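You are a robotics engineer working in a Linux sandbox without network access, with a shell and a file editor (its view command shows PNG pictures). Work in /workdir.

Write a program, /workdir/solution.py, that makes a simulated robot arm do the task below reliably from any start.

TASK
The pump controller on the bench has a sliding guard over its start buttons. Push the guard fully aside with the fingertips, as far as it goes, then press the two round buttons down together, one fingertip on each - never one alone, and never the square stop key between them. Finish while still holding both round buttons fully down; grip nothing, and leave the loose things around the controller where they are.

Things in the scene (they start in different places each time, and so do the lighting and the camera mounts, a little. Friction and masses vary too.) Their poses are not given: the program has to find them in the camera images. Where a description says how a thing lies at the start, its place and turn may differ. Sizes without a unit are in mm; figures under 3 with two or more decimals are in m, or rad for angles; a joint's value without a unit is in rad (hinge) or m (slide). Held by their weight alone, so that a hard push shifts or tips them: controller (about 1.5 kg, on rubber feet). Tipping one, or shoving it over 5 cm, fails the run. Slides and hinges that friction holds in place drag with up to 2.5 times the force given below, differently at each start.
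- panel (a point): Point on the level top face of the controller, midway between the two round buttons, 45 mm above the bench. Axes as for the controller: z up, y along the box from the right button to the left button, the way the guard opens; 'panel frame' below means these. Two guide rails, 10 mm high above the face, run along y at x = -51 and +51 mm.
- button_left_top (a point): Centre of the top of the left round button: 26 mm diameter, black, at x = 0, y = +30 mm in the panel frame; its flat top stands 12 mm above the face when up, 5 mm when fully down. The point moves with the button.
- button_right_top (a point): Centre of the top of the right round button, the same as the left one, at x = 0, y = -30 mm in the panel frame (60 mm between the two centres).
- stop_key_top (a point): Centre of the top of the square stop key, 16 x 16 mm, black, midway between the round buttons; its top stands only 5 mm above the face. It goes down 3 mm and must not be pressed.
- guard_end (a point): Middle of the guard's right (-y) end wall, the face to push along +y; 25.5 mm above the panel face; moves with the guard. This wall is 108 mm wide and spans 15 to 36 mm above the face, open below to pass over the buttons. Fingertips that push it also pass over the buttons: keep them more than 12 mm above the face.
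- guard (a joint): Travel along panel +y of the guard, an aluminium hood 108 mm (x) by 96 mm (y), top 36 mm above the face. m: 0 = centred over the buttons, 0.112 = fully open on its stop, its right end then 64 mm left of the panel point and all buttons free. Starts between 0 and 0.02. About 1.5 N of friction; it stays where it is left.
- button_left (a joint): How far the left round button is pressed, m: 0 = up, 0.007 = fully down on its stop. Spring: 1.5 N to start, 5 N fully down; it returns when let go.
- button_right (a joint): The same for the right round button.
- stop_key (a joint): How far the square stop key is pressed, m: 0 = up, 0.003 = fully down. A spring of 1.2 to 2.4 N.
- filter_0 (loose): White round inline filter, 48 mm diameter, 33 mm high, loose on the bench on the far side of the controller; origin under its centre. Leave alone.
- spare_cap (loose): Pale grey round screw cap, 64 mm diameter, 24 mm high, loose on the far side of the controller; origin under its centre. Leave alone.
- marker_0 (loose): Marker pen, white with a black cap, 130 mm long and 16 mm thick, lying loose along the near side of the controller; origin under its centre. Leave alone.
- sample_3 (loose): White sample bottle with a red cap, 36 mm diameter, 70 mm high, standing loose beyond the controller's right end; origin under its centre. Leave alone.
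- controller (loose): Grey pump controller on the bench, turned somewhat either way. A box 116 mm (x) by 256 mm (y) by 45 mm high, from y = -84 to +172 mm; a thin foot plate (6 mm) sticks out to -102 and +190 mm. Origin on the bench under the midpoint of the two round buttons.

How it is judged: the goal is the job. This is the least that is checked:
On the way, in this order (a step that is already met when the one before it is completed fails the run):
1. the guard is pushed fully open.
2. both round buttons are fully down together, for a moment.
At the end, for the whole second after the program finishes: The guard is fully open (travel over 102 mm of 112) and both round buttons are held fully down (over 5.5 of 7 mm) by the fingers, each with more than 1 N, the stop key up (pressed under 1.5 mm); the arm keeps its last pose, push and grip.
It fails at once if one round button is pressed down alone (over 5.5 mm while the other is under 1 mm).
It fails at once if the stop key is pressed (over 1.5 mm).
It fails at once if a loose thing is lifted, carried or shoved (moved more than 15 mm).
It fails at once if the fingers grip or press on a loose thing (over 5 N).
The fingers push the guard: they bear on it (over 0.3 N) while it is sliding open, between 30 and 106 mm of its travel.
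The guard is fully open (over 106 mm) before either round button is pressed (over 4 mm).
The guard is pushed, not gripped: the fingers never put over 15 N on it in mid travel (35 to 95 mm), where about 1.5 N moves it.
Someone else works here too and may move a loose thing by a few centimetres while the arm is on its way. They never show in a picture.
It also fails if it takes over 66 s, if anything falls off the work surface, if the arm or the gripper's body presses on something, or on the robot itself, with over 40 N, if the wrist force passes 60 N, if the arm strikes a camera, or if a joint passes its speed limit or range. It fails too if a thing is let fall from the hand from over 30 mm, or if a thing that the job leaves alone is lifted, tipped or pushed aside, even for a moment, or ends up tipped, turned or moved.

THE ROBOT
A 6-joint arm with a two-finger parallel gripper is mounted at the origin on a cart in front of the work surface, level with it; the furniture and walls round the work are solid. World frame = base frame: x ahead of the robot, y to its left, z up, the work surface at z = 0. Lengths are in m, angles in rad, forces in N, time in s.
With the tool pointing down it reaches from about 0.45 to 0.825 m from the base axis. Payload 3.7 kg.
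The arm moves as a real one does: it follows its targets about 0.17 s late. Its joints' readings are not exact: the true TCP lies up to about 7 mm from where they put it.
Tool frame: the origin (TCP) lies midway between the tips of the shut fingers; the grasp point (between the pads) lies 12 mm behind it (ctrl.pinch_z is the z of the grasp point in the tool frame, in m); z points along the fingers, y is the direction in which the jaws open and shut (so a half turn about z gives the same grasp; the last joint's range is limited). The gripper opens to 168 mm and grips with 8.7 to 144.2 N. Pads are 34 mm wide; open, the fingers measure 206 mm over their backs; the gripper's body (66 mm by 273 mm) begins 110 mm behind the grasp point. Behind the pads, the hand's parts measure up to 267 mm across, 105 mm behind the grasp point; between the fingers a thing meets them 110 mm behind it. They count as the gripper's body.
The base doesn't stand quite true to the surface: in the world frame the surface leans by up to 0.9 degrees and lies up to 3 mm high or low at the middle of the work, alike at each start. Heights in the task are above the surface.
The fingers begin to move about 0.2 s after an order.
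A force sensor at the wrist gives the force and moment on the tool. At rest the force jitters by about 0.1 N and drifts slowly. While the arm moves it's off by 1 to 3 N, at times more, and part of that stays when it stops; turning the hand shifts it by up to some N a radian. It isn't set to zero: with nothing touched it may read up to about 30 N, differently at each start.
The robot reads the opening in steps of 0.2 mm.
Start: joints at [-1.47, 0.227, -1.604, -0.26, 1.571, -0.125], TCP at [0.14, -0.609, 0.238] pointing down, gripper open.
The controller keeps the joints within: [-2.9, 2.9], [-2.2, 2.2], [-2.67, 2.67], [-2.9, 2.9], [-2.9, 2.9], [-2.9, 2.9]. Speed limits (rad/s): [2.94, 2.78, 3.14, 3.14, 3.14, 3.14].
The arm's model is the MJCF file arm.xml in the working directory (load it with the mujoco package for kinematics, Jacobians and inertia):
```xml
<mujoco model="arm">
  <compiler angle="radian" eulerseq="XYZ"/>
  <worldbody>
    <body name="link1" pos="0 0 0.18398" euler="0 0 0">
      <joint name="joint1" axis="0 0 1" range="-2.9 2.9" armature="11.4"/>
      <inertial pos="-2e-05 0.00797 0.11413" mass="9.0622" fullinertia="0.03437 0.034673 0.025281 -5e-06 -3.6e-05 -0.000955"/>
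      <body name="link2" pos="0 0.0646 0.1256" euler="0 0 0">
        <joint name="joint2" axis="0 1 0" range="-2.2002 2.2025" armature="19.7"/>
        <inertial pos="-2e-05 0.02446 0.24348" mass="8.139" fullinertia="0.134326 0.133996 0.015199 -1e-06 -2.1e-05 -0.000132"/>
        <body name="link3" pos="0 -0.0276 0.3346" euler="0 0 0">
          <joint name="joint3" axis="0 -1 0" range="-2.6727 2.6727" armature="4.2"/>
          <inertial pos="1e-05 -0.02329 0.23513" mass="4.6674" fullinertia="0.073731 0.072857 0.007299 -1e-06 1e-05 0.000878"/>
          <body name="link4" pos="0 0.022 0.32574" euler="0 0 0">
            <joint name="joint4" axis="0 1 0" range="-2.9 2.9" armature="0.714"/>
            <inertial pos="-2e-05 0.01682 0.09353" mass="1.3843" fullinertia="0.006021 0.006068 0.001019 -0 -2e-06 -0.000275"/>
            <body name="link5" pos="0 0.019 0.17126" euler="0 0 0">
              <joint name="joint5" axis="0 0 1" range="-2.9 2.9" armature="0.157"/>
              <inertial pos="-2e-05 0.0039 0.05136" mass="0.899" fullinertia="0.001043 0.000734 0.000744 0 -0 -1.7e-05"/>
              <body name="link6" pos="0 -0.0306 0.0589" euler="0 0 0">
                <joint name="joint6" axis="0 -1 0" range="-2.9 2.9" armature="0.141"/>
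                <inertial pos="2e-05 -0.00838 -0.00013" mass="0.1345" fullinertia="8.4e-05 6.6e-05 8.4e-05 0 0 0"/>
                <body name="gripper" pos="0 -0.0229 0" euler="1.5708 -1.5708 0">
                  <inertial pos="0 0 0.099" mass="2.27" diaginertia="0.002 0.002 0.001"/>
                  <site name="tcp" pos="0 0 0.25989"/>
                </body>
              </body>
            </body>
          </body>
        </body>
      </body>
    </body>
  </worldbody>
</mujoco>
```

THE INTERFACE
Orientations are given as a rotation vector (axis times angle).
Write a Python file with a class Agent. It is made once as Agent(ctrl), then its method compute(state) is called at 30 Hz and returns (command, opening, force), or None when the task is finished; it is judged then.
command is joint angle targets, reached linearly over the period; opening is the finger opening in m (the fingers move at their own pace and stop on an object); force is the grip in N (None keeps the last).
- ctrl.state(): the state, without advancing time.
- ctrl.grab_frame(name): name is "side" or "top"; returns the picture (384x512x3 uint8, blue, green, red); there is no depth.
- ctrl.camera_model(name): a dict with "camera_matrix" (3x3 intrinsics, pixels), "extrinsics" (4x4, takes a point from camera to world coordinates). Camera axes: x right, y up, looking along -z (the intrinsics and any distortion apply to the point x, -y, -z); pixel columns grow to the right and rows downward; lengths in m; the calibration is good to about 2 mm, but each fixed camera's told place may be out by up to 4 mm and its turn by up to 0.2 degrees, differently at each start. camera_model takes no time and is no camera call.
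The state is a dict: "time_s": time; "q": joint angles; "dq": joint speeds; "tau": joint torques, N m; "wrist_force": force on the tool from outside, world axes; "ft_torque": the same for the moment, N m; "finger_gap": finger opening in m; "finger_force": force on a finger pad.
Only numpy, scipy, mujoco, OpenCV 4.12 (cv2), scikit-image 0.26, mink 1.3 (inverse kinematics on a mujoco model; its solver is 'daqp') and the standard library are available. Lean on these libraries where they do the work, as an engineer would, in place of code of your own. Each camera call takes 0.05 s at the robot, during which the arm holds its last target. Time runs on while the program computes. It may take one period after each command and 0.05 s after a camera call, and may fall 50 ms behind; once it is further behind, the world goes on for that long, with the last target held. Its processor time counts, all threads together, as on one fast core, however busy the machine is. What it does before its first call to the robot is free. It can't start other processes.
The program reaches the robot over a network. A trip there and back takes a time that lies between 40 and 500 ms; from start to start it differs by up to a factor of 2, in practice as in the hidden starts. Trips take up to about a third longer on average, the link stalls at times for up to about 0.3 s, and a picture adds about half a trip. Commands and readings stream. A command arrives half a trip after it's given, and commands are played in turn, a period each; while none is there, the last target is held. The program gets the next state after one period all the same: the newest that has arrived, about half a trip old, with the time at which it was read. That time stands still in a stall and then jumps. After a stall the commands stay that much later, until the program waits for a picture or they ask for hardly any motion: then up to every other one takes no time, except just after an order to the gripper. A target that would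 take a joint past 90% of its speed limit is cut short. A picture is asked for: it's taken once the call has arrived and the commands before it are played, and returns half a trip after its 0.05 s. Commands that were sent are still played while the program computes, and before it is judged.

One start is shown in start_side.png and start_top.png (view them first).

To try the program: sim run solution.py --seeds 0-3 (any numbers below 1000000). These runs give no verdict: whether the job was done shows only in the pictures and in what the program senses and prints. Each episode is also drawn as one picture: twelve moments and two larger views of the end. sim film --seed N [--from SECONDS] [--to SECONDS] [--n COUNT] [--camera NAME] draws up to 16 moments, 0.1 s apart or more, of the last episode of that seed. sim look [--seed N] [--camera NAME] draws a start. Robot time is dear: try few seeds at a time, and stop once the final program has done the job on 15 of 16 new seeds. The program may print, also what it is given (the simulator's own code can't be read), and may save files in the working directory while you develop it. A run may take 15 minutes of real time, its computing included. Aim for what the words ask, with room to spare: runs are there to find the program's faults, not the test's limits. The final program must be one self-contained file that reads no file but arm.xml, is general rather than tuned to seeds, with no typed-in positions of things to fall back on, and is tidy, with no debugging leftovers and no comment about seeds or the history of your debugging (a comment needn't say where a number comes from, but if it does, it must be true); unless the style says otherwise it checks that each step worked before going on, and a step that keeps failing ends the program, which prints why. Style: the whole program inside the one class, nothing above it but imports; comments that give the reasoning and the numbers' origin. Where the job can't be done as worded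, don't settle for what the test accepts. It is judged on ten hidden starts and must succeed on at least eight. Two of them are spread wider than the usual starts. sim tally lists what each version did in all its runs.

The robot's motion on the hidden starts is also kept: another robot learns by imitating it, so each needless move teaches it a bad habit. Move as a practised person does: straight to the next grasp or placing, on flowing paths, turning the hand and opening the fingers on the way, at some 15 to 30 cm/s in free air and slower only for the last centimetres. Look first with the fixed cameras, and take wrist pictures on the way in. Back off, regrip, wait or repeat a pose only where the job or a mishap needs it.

View /workdir/start_side.png

View /workdir/start_top.png

```bash
cd /workdir; ls -la; cat arm.xml; sim --help; sim run --help; sim look --help; sim film --help; nproc
```

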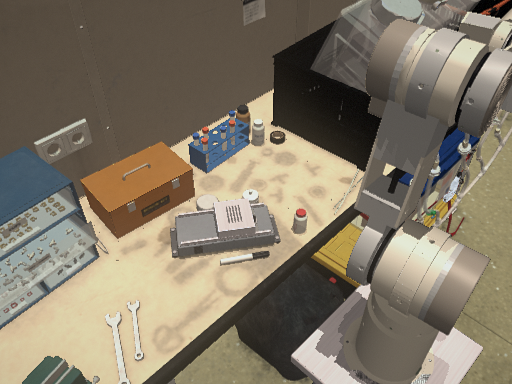

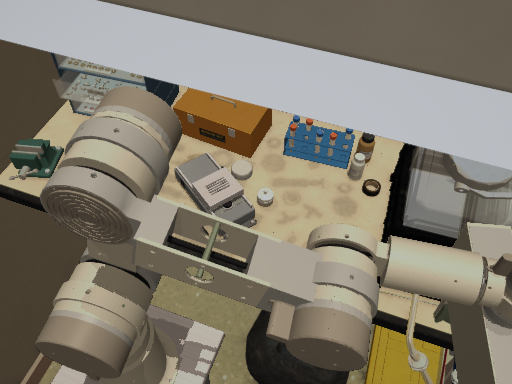

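```text
total 536
drwxr-xr-x  3 agent agent   4096 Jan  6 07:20 .
drwxr-xr-x 23 root  root    4096 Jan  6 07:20 ..
-rw-r--r--  1 agent agent   2089 Jan  1  1970 arm.xml
drwxr-xr-x  2 agent agent   4096 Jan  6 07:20 pics
-rw-r--r--  1 agent agent 299856 Jan  1  1970 start_side.png
-rw-r--r--  1 agent agent 229037 Jan  1  1970 start_top.png
<mujoco model="arm">
  <compiler angle="radian" eulerseq="XYZ"/>
  <worldbody>
    <body name="link1" pos="0 0 0.18398" euler="0 0 0">
      <joint name="joint1" axis="0 0 1" range="-2.9 2.9" armature="11.4"/>
      <inertial pos="-2e-05 0.00797 0.11413" mass="9.0622" fullinertia="0.03437 0.034673 0.025281 -5e-06 -3.6e-05 -0.000955"/>
      <body name="link2" pos="0 0.0646 0.1256" euler="0 0 0">
        <joint name="joint2" axis="0 1 0" range="-2.2002 2.2025" armature="19.7"/>
        <inertial pos="-2e-05 0.02446 0.24348" mass="8.139" fullinertia="0.134326 0.133996 0.015199 -1e-06 -2.1e-05 -0.000132"/>
        <body name="link3" pos="0 -0.0276 0.3346" euler="0 0 0">
          <joint name="joint3" axis="0 -1 0" range="-2.6727 2.6727" armature="4.2"/>
          <inertial pos="1e-05 -0.02329 0.23513" mass="4.6674" fullinertia="0.073731 0.072857 0.007299 -1e-06 1e-05 0.000878"/>
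          <body name="link4" pos="0 0.022 0.32574" euler="0 0 0">
            <joint name="joint4" axis="0 1 0" range="-2.9 2.9" armature="0.714"/>
            <inertial pos="-2e-05 0.01682 0.09353" mass="1.3843" fullinertia="0.006021 0.006068 0.001019 -0 -2e-06 -0.000275"/>
            <body name="link5" pos="0 0.019 0.17126" euler="0 0 0">
              <joint name="joint5" axis="0 0 1" range="-2.9 2.9" armature="0.157"/>
              <inertial pos="-2e-05 0.0039 0.05136" mass="0.899" fullinertia="0.001043 0.000734 0.000744 0 -0 -1.7e-05"/>
              <body name="link6" pos="0 -0.0306 0.0589" euler="0 0 0">
                <joint name="joint6" axis="0 -1 0" range="-2.9 2.9" armature="0.141"/>
                <inertial pos="2e-05 -0.00838 -0.00013" mass="0.1345" fullinertia="8.4e-05 6.6e-05 8.4e-05 0 0 0"/>
                <body name="gripper" pos="0 -0.0229 0" euler="1.5708 -1.5708 0">
                  <inertial pos="0 0 0.099" mass="2.27" diaginertia="0.002 0.002 0.001"/>
                  <site name="tcp" pos="0 0 0.25989"/>
                </body>
              </body>
            </body>
          </body>
        </body>
      </body>
    </body>
  </worldbody>
</mujoco>usage: sim [-h] {run,look,film,tally} ...

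positional arguments:
  {run,look,film,tally}

options:
  -h, --help            show this help message and exit
usage: sim run [-h] [--seeds SEEDS] [--film] program

positional arguments:
  program

options:
  -h, --help     show this help message and exit
  --seeds SEEDS
  --film
usage: sim look [-h] [--seed SEED] [--camera CAMERA]

options:
  -h, --help       show this help message and exit
  --seed SEED
  --camera CAMERA
usage: sim film [-h] [--seed SEED] [--from START] [--to STOP] [--n N]
                [--camera CAMERA]

options:
  -h, --help       show this help message and exit
  --seed SEED
  --from START
  --to STOP
  --n N
  --camera CAMERA
4
```

```bash
cd /workdir; sim look --seed 1; sim look --seed 2 --camera top; ls pics; cat > probe.py <<'E'
import numpy as np, cv2, pickle, time, os
class Agent:
    def __init__(s, ctrl):
        s.c=ctrl
        d={n:(ctrl.grab_frame(n),ctrl.camera_model(n)) for n in('side','top')}
        print({n:d[n][1] for n in d}, ctrl.state(), ctrl.pinch_z, [a for a in dir(ctrl) if a[0]!='_'])
        os.makedirs('data',exist_ok=True)
        pickle.dump(d,open('data/p%d.pkl'%time.time_ns(),'wb'))
    def compute(s,st): return None
E
sim run probe.py --seeds 0-1; ls data pics
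```

```text
picture: /workdir/pics/look_1.png
picture: /workdir/pics/look_2.png
look_1.png
look_2.png
seed 0: ran (1.74 s)
  peaks (forces smoothed over 0.04 s; joint_speed as a share of its limit): {'wrist_N': 0.03, 'joint_speed': 0.0}
  printed:
    {'side': {'camera_matrix': array([[481.72135322,   0.        , 255.39908586],
           [  0.        , 481.72135322, 193.32170674],
           [  0.        ,   0.        ,   1.        ]]), 'extrinsics': array([[-0.73400644,  0.47197966, -0.48833364, -0.14851448],
           [-0.67902247, -0.52353636,  0.51462429,  0.57833999],
           [-0.01276822,  0.70932706,  0.70476386,  1.01101876],
           [ 0.        ,  0.        ,  0.        ,  1.        ]])}, 'top': {'camera_matrix': array([[485.89053205,   0.        , 251.55756413],
           [  0.        , 485.89053205, 191.58347324],
           [  0.        ,   0.        ,   1.        ]]), 'extrinsics': array([[ 0.3296631 ,  0.74302098, -0.5824449 , -0.24538473],
           [-0.94405002,  0.2531759 , -0.21135638, -0.35453329],
           [-0.00958122,  0.61953352,  0.78491173,  1.10686205],
           [ 0.        ,  0.        ,  0.        ,  1.        ]])}} {'time_s': 0.3833, 'q': array([-1.47010272,  0.22663398, -1.60420463, -0.2595267 ,  1.57079112,
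           -0.12509634]), 'dq': array([-0.00083515, -0.00067575, -0.00073688,  0.00017385,  0.00060871,
           -0.00112748]), 'tau': array([ 2.17189081e-01, -4.96861277e+01,  3.72254405e+01, -8.84343940e+00,
            3.53666023e-02,  1.31163109e-02]), 'wrist_force': array([  8.61506548,  16.43566601, -27.83082706]), 'ft_torque': array([ 0.58820152, -0.02678078,  0.16857932]), 'finger_force': 0.0, 'finger_gap': 0.168103} -0.0115 ['Unreachable', 'camera_model', 'grab_frame', 'pinch_z', 'state']
seed 1: ran (1.62 s)
  peaks (forces smoothed over 0.04 s; joint_speed as a share of its limit): {'wrist_N': 0.03, 'joint_speed': 0.0}
  printed:
    {'side': {'camera_matrix': array([[481.72135322,   0.        , 255.39908586],
           [  0.        , 481.72135322, 193.32170674],
           [  0.        ,   0.        ,   1.        ]]), 'extrinsics': array([[-0.7461966 ,  0.47543956, -0.46599126, -0.1307708 ],
           [-0.66569853, -0.53920535,  0.51585178,  0.5832895 ],
           [-0.00600864,  0.69513654,  0.71885262,  1.03386916],
           [ 0.        ,  0.        ,  0.        ,  1.        ]])}, 'top': {'camera_matrix': array([[485.89053205,   0.        , 251.55756413],
           [  0.        , 485.89053205, 191.58347324],
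           [  0.        ,   0.        ,   1.        ]]), 'extrinsics': array([[ 0.31176119,  0.7635401 , -0.56551877, -0.24316309],
           [-0.94976718,  0.23330127, -0.20859727, -0.36594646],
           [-0.02733613,  0.6021437 ,  0.79791961,  1.10382035],
           [ 0.        ,  0.        ,  0.        ,  1.        ]])}} {'time_s': 0.2833, 'q': array([-1.47010123,  0.22662897, -1.60420854, -0.25952633,  1.57079482,
           -0.12509975]), 'dq': array([ 3.40770459e-04, -2.67158155e-04,  4.57873030e-04, -9.02072380e-04,
            7.19074142e-05,  1.10638867e-03]), 'tau': array([ 2.24072671e-01, -4.96267280e+01,  3.72176758e+01, -8.84964025e+00,
            1.40741761e-02,  1.97180637e-02]), 'wrist_force': array([  2.59442669, -15.78047433,  -7.1078417 ]), 'ft_torque': array([ 0.04371187, -0.02487414,  0.04596212]), 'finger_force': 0.0, 'finger_gap': 0.168103} -0.0115 ['Unreachable', 'camera_model', 'grab_frame', 'pinch_z', 'state']
2 run
data:
p1799220072979572508.pkl
p1799220074484566933.pkl

pics:
look_1.png
look_2.png
```

```bash
cd /workdir; for s in $(seq 0 23); do sim look --seed $s >/dev/null; done; ls pics; python -c "
import cv2;print(cv2.imread('pics/look_1.png').shape)"
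```

View /workdir/pics/look_1.png

```text
look_1.png
look_10.png
look_11.png
look_12.png
look_13.png
look_14.png
look_15.png
look_16.png
look_17.png
look_18.png
look_19.png
look_2.png
look_20.png
look_21.png
look_22.png
look_23.png
look_24.png
look_25.png
look_26.png
look_3.png
look_4.png
look_5.png
look_6.png
look_7.png
look_8.png
look_9.png
(384, 512, 3)
```

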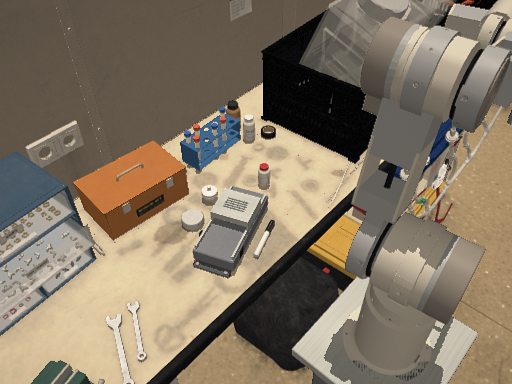

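```bash
cd /workdir; for s in $(seq 0 23); do sim look --seed $s --camera top >/dev/null; done; python -c "
import cv2,numpy as np
def m(ids,box,f,n,out):
    ims=[cv2.resize(cv2.imread(f'pics/look_{i}.png')[box[1]:box[3],box[0]:box[2]],None,fx=f,fy=f,interpolation=cv2.INTER_CUBIC) for i in ids]
    cv2.imwrite(out,np.vstack([np.hstack(ims[i:i+n]) for i in range(0,len(ims),n)]))
m(range(3,27),(130,140,350,320),1.4,6,'m1.png')
m(range(27,51),(110,110,330,290),1.4,6,'m2.png')
m([3,4,27,28],(140,130,330,300),4,2,'m3.png')
"
```

View /workdir/m1.png

View /workdir/m2.png

View /workdir/m3.png

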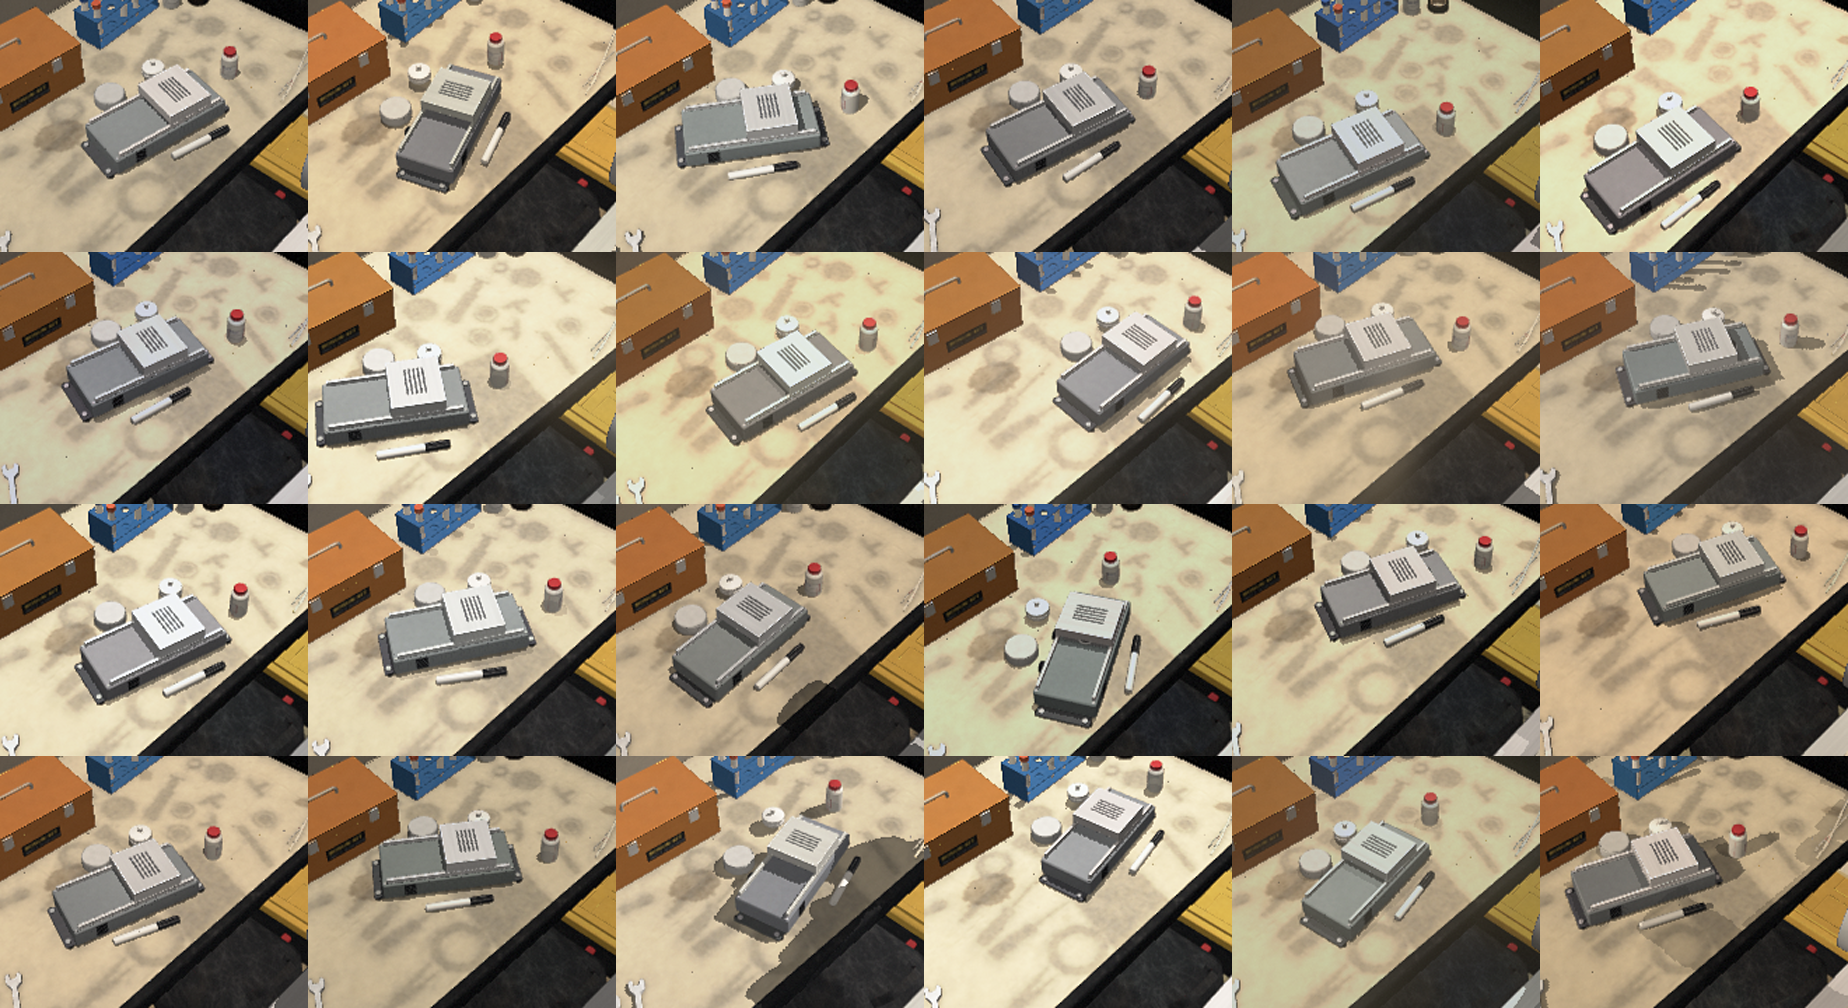

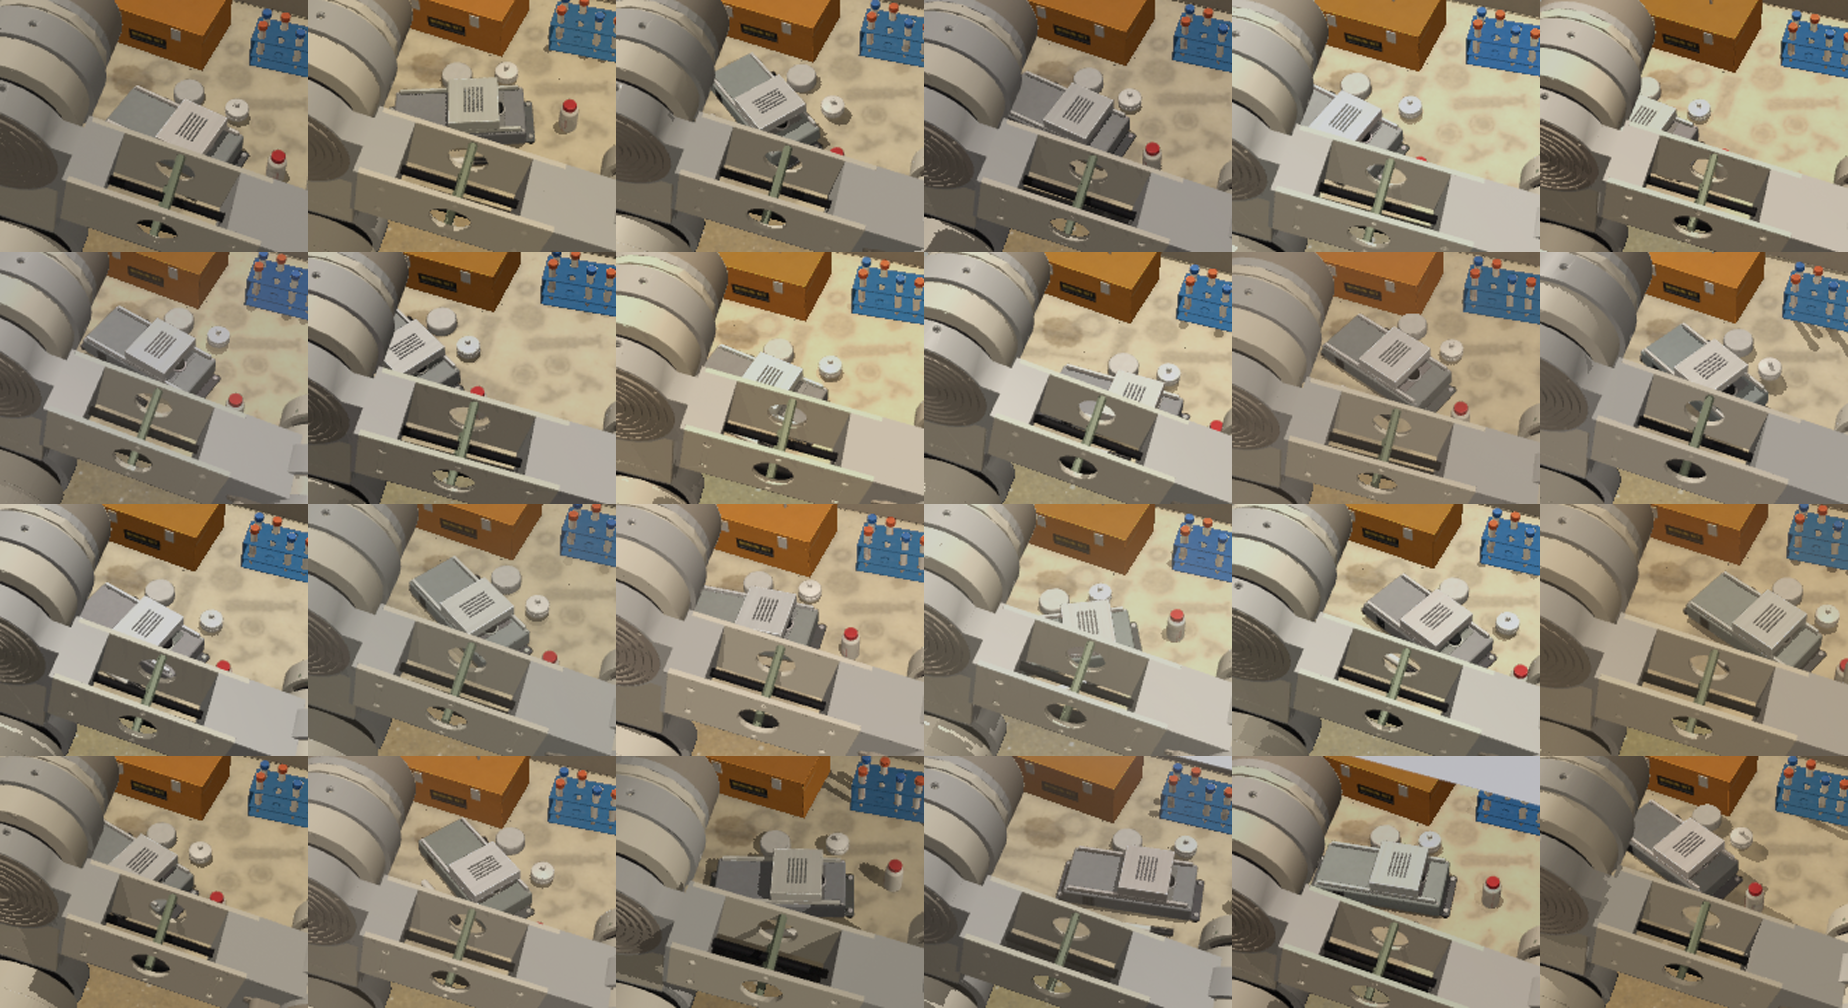

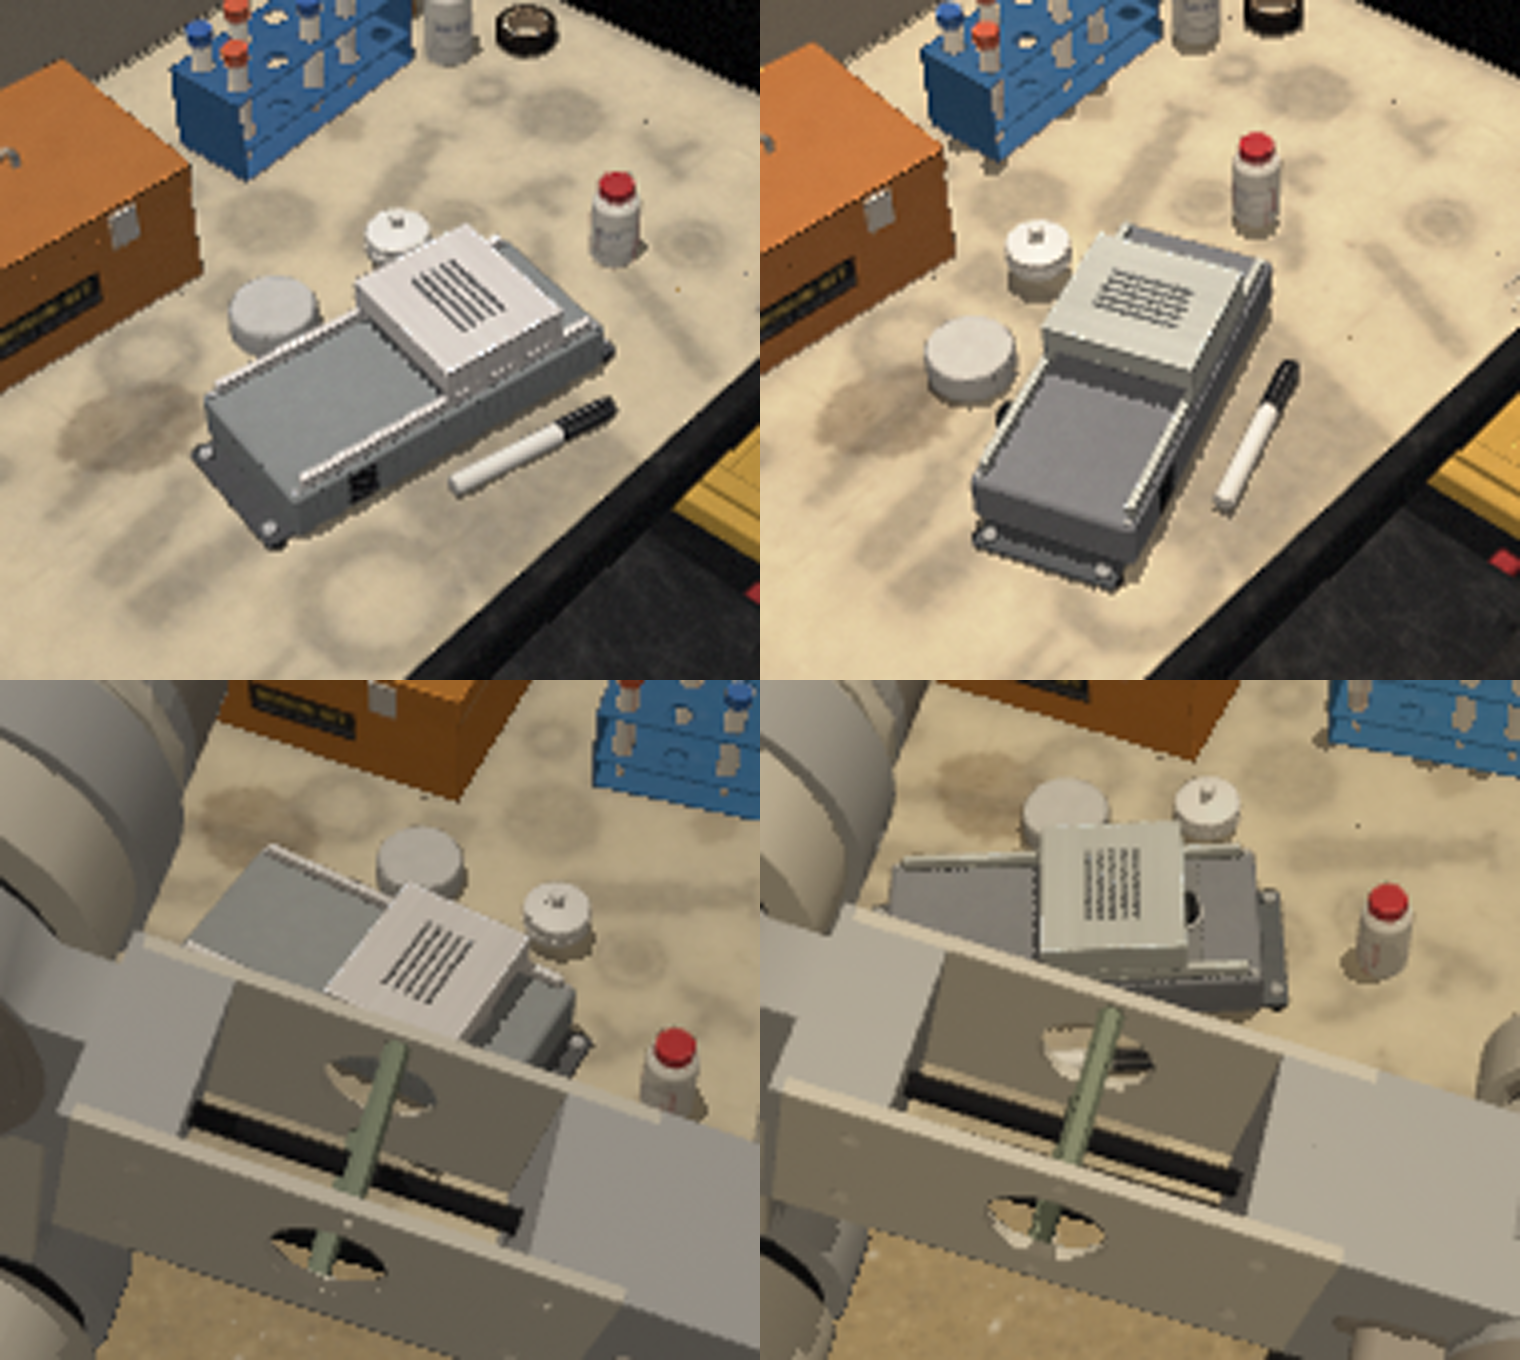

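```bash
cd /workdir; sed -i 's/^        print.*$//' probe.py; sim run probe.py --seeds 2-7 | grep seed; cat > lib.py <<'E'
import numpy as np, cv2, pickle, glob
D=[pickle.load(open(f,'rb')) for f in sorted(glob.glob('data/p*.pkl'))]
def P(cam):
    return cam['camera_matrix']@np.diag([1,-1,-1])@np.linalg.inv(cam['extrinsics'])[:3]
def rect(img,cam,z,x0,x1,y0,y1,s):
    # row = x (down = +x), col = y
    A=np.array([[0,s,x0],[s,0,y0],[0,0,z],[0,0,1]])
    return cv2.warpPerspective(img,P(cam)@A,(int((y1-y0)/s),int((x1-x0)/s)),flags=cv2.INTER_CUBIC|cv2.WARP_INVERSE_MAP)
def tri(d,a,b):
    X=cv2.triangulatePoints(P(d['side'][1]),P(d['top'][1]),np.array(a,float),np.array(b,float));return (X[:3]/X[3]).ravel()
E
python -c "
from lib import *
import mujoco
m=mujoco.MjModel.from_xml_path('arm.xml');d=mujoco.MjData(m);d.qpos[:]=[-1.47, 0.227, -1.604, -0.26, 1.571, -0.125];mujoco.mj_forward(m,d);print(d.site_xpos,d.site_xmat.reshape(3,3))
cv2.imwrite('m1.png',np.hstack([rect(*D[0][n],0,0.1,1.1,-.9,.6,.0016) for n in('side','top')]))
cv2.imwrite('m2.png',np.vstack([np.hstack([rect(*D[i]['side'],0.081,0.35,.75,-.2,.25,.001) for i in r]) for r in (range(4),range(4,8))]))
cv2.imwrite('m3.png',np.hstack([cv2.resize(D[0][n][0],None,fx=2,fy=2,interpolation=cv2.INTER_CUBIC) for n in('side','top')]))
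"
```

View /workdir/m1.png

View /workdir/m2.png

View /workdir/m3.png

```text
seed 2: ran (1.7 s)
seed 3: ran (1.72 s)
seed 4: ran (1.67 s)
seed 5: ran (1.77 s)
seed 6: ran (1.62 s)
seed 7: ran (1.74 s)
[[ 0.14007405 -0.60917131  0.23835376]] [[ 2.23878962e-01 -9.74616938e-01  1.85724633e-04]
 [-9.74616940e-01 -2.23878920e-01  2.23956544e-04]
 [-1.76692011e-04 -2.31149532e-04 -9.99999958e-01]]
```

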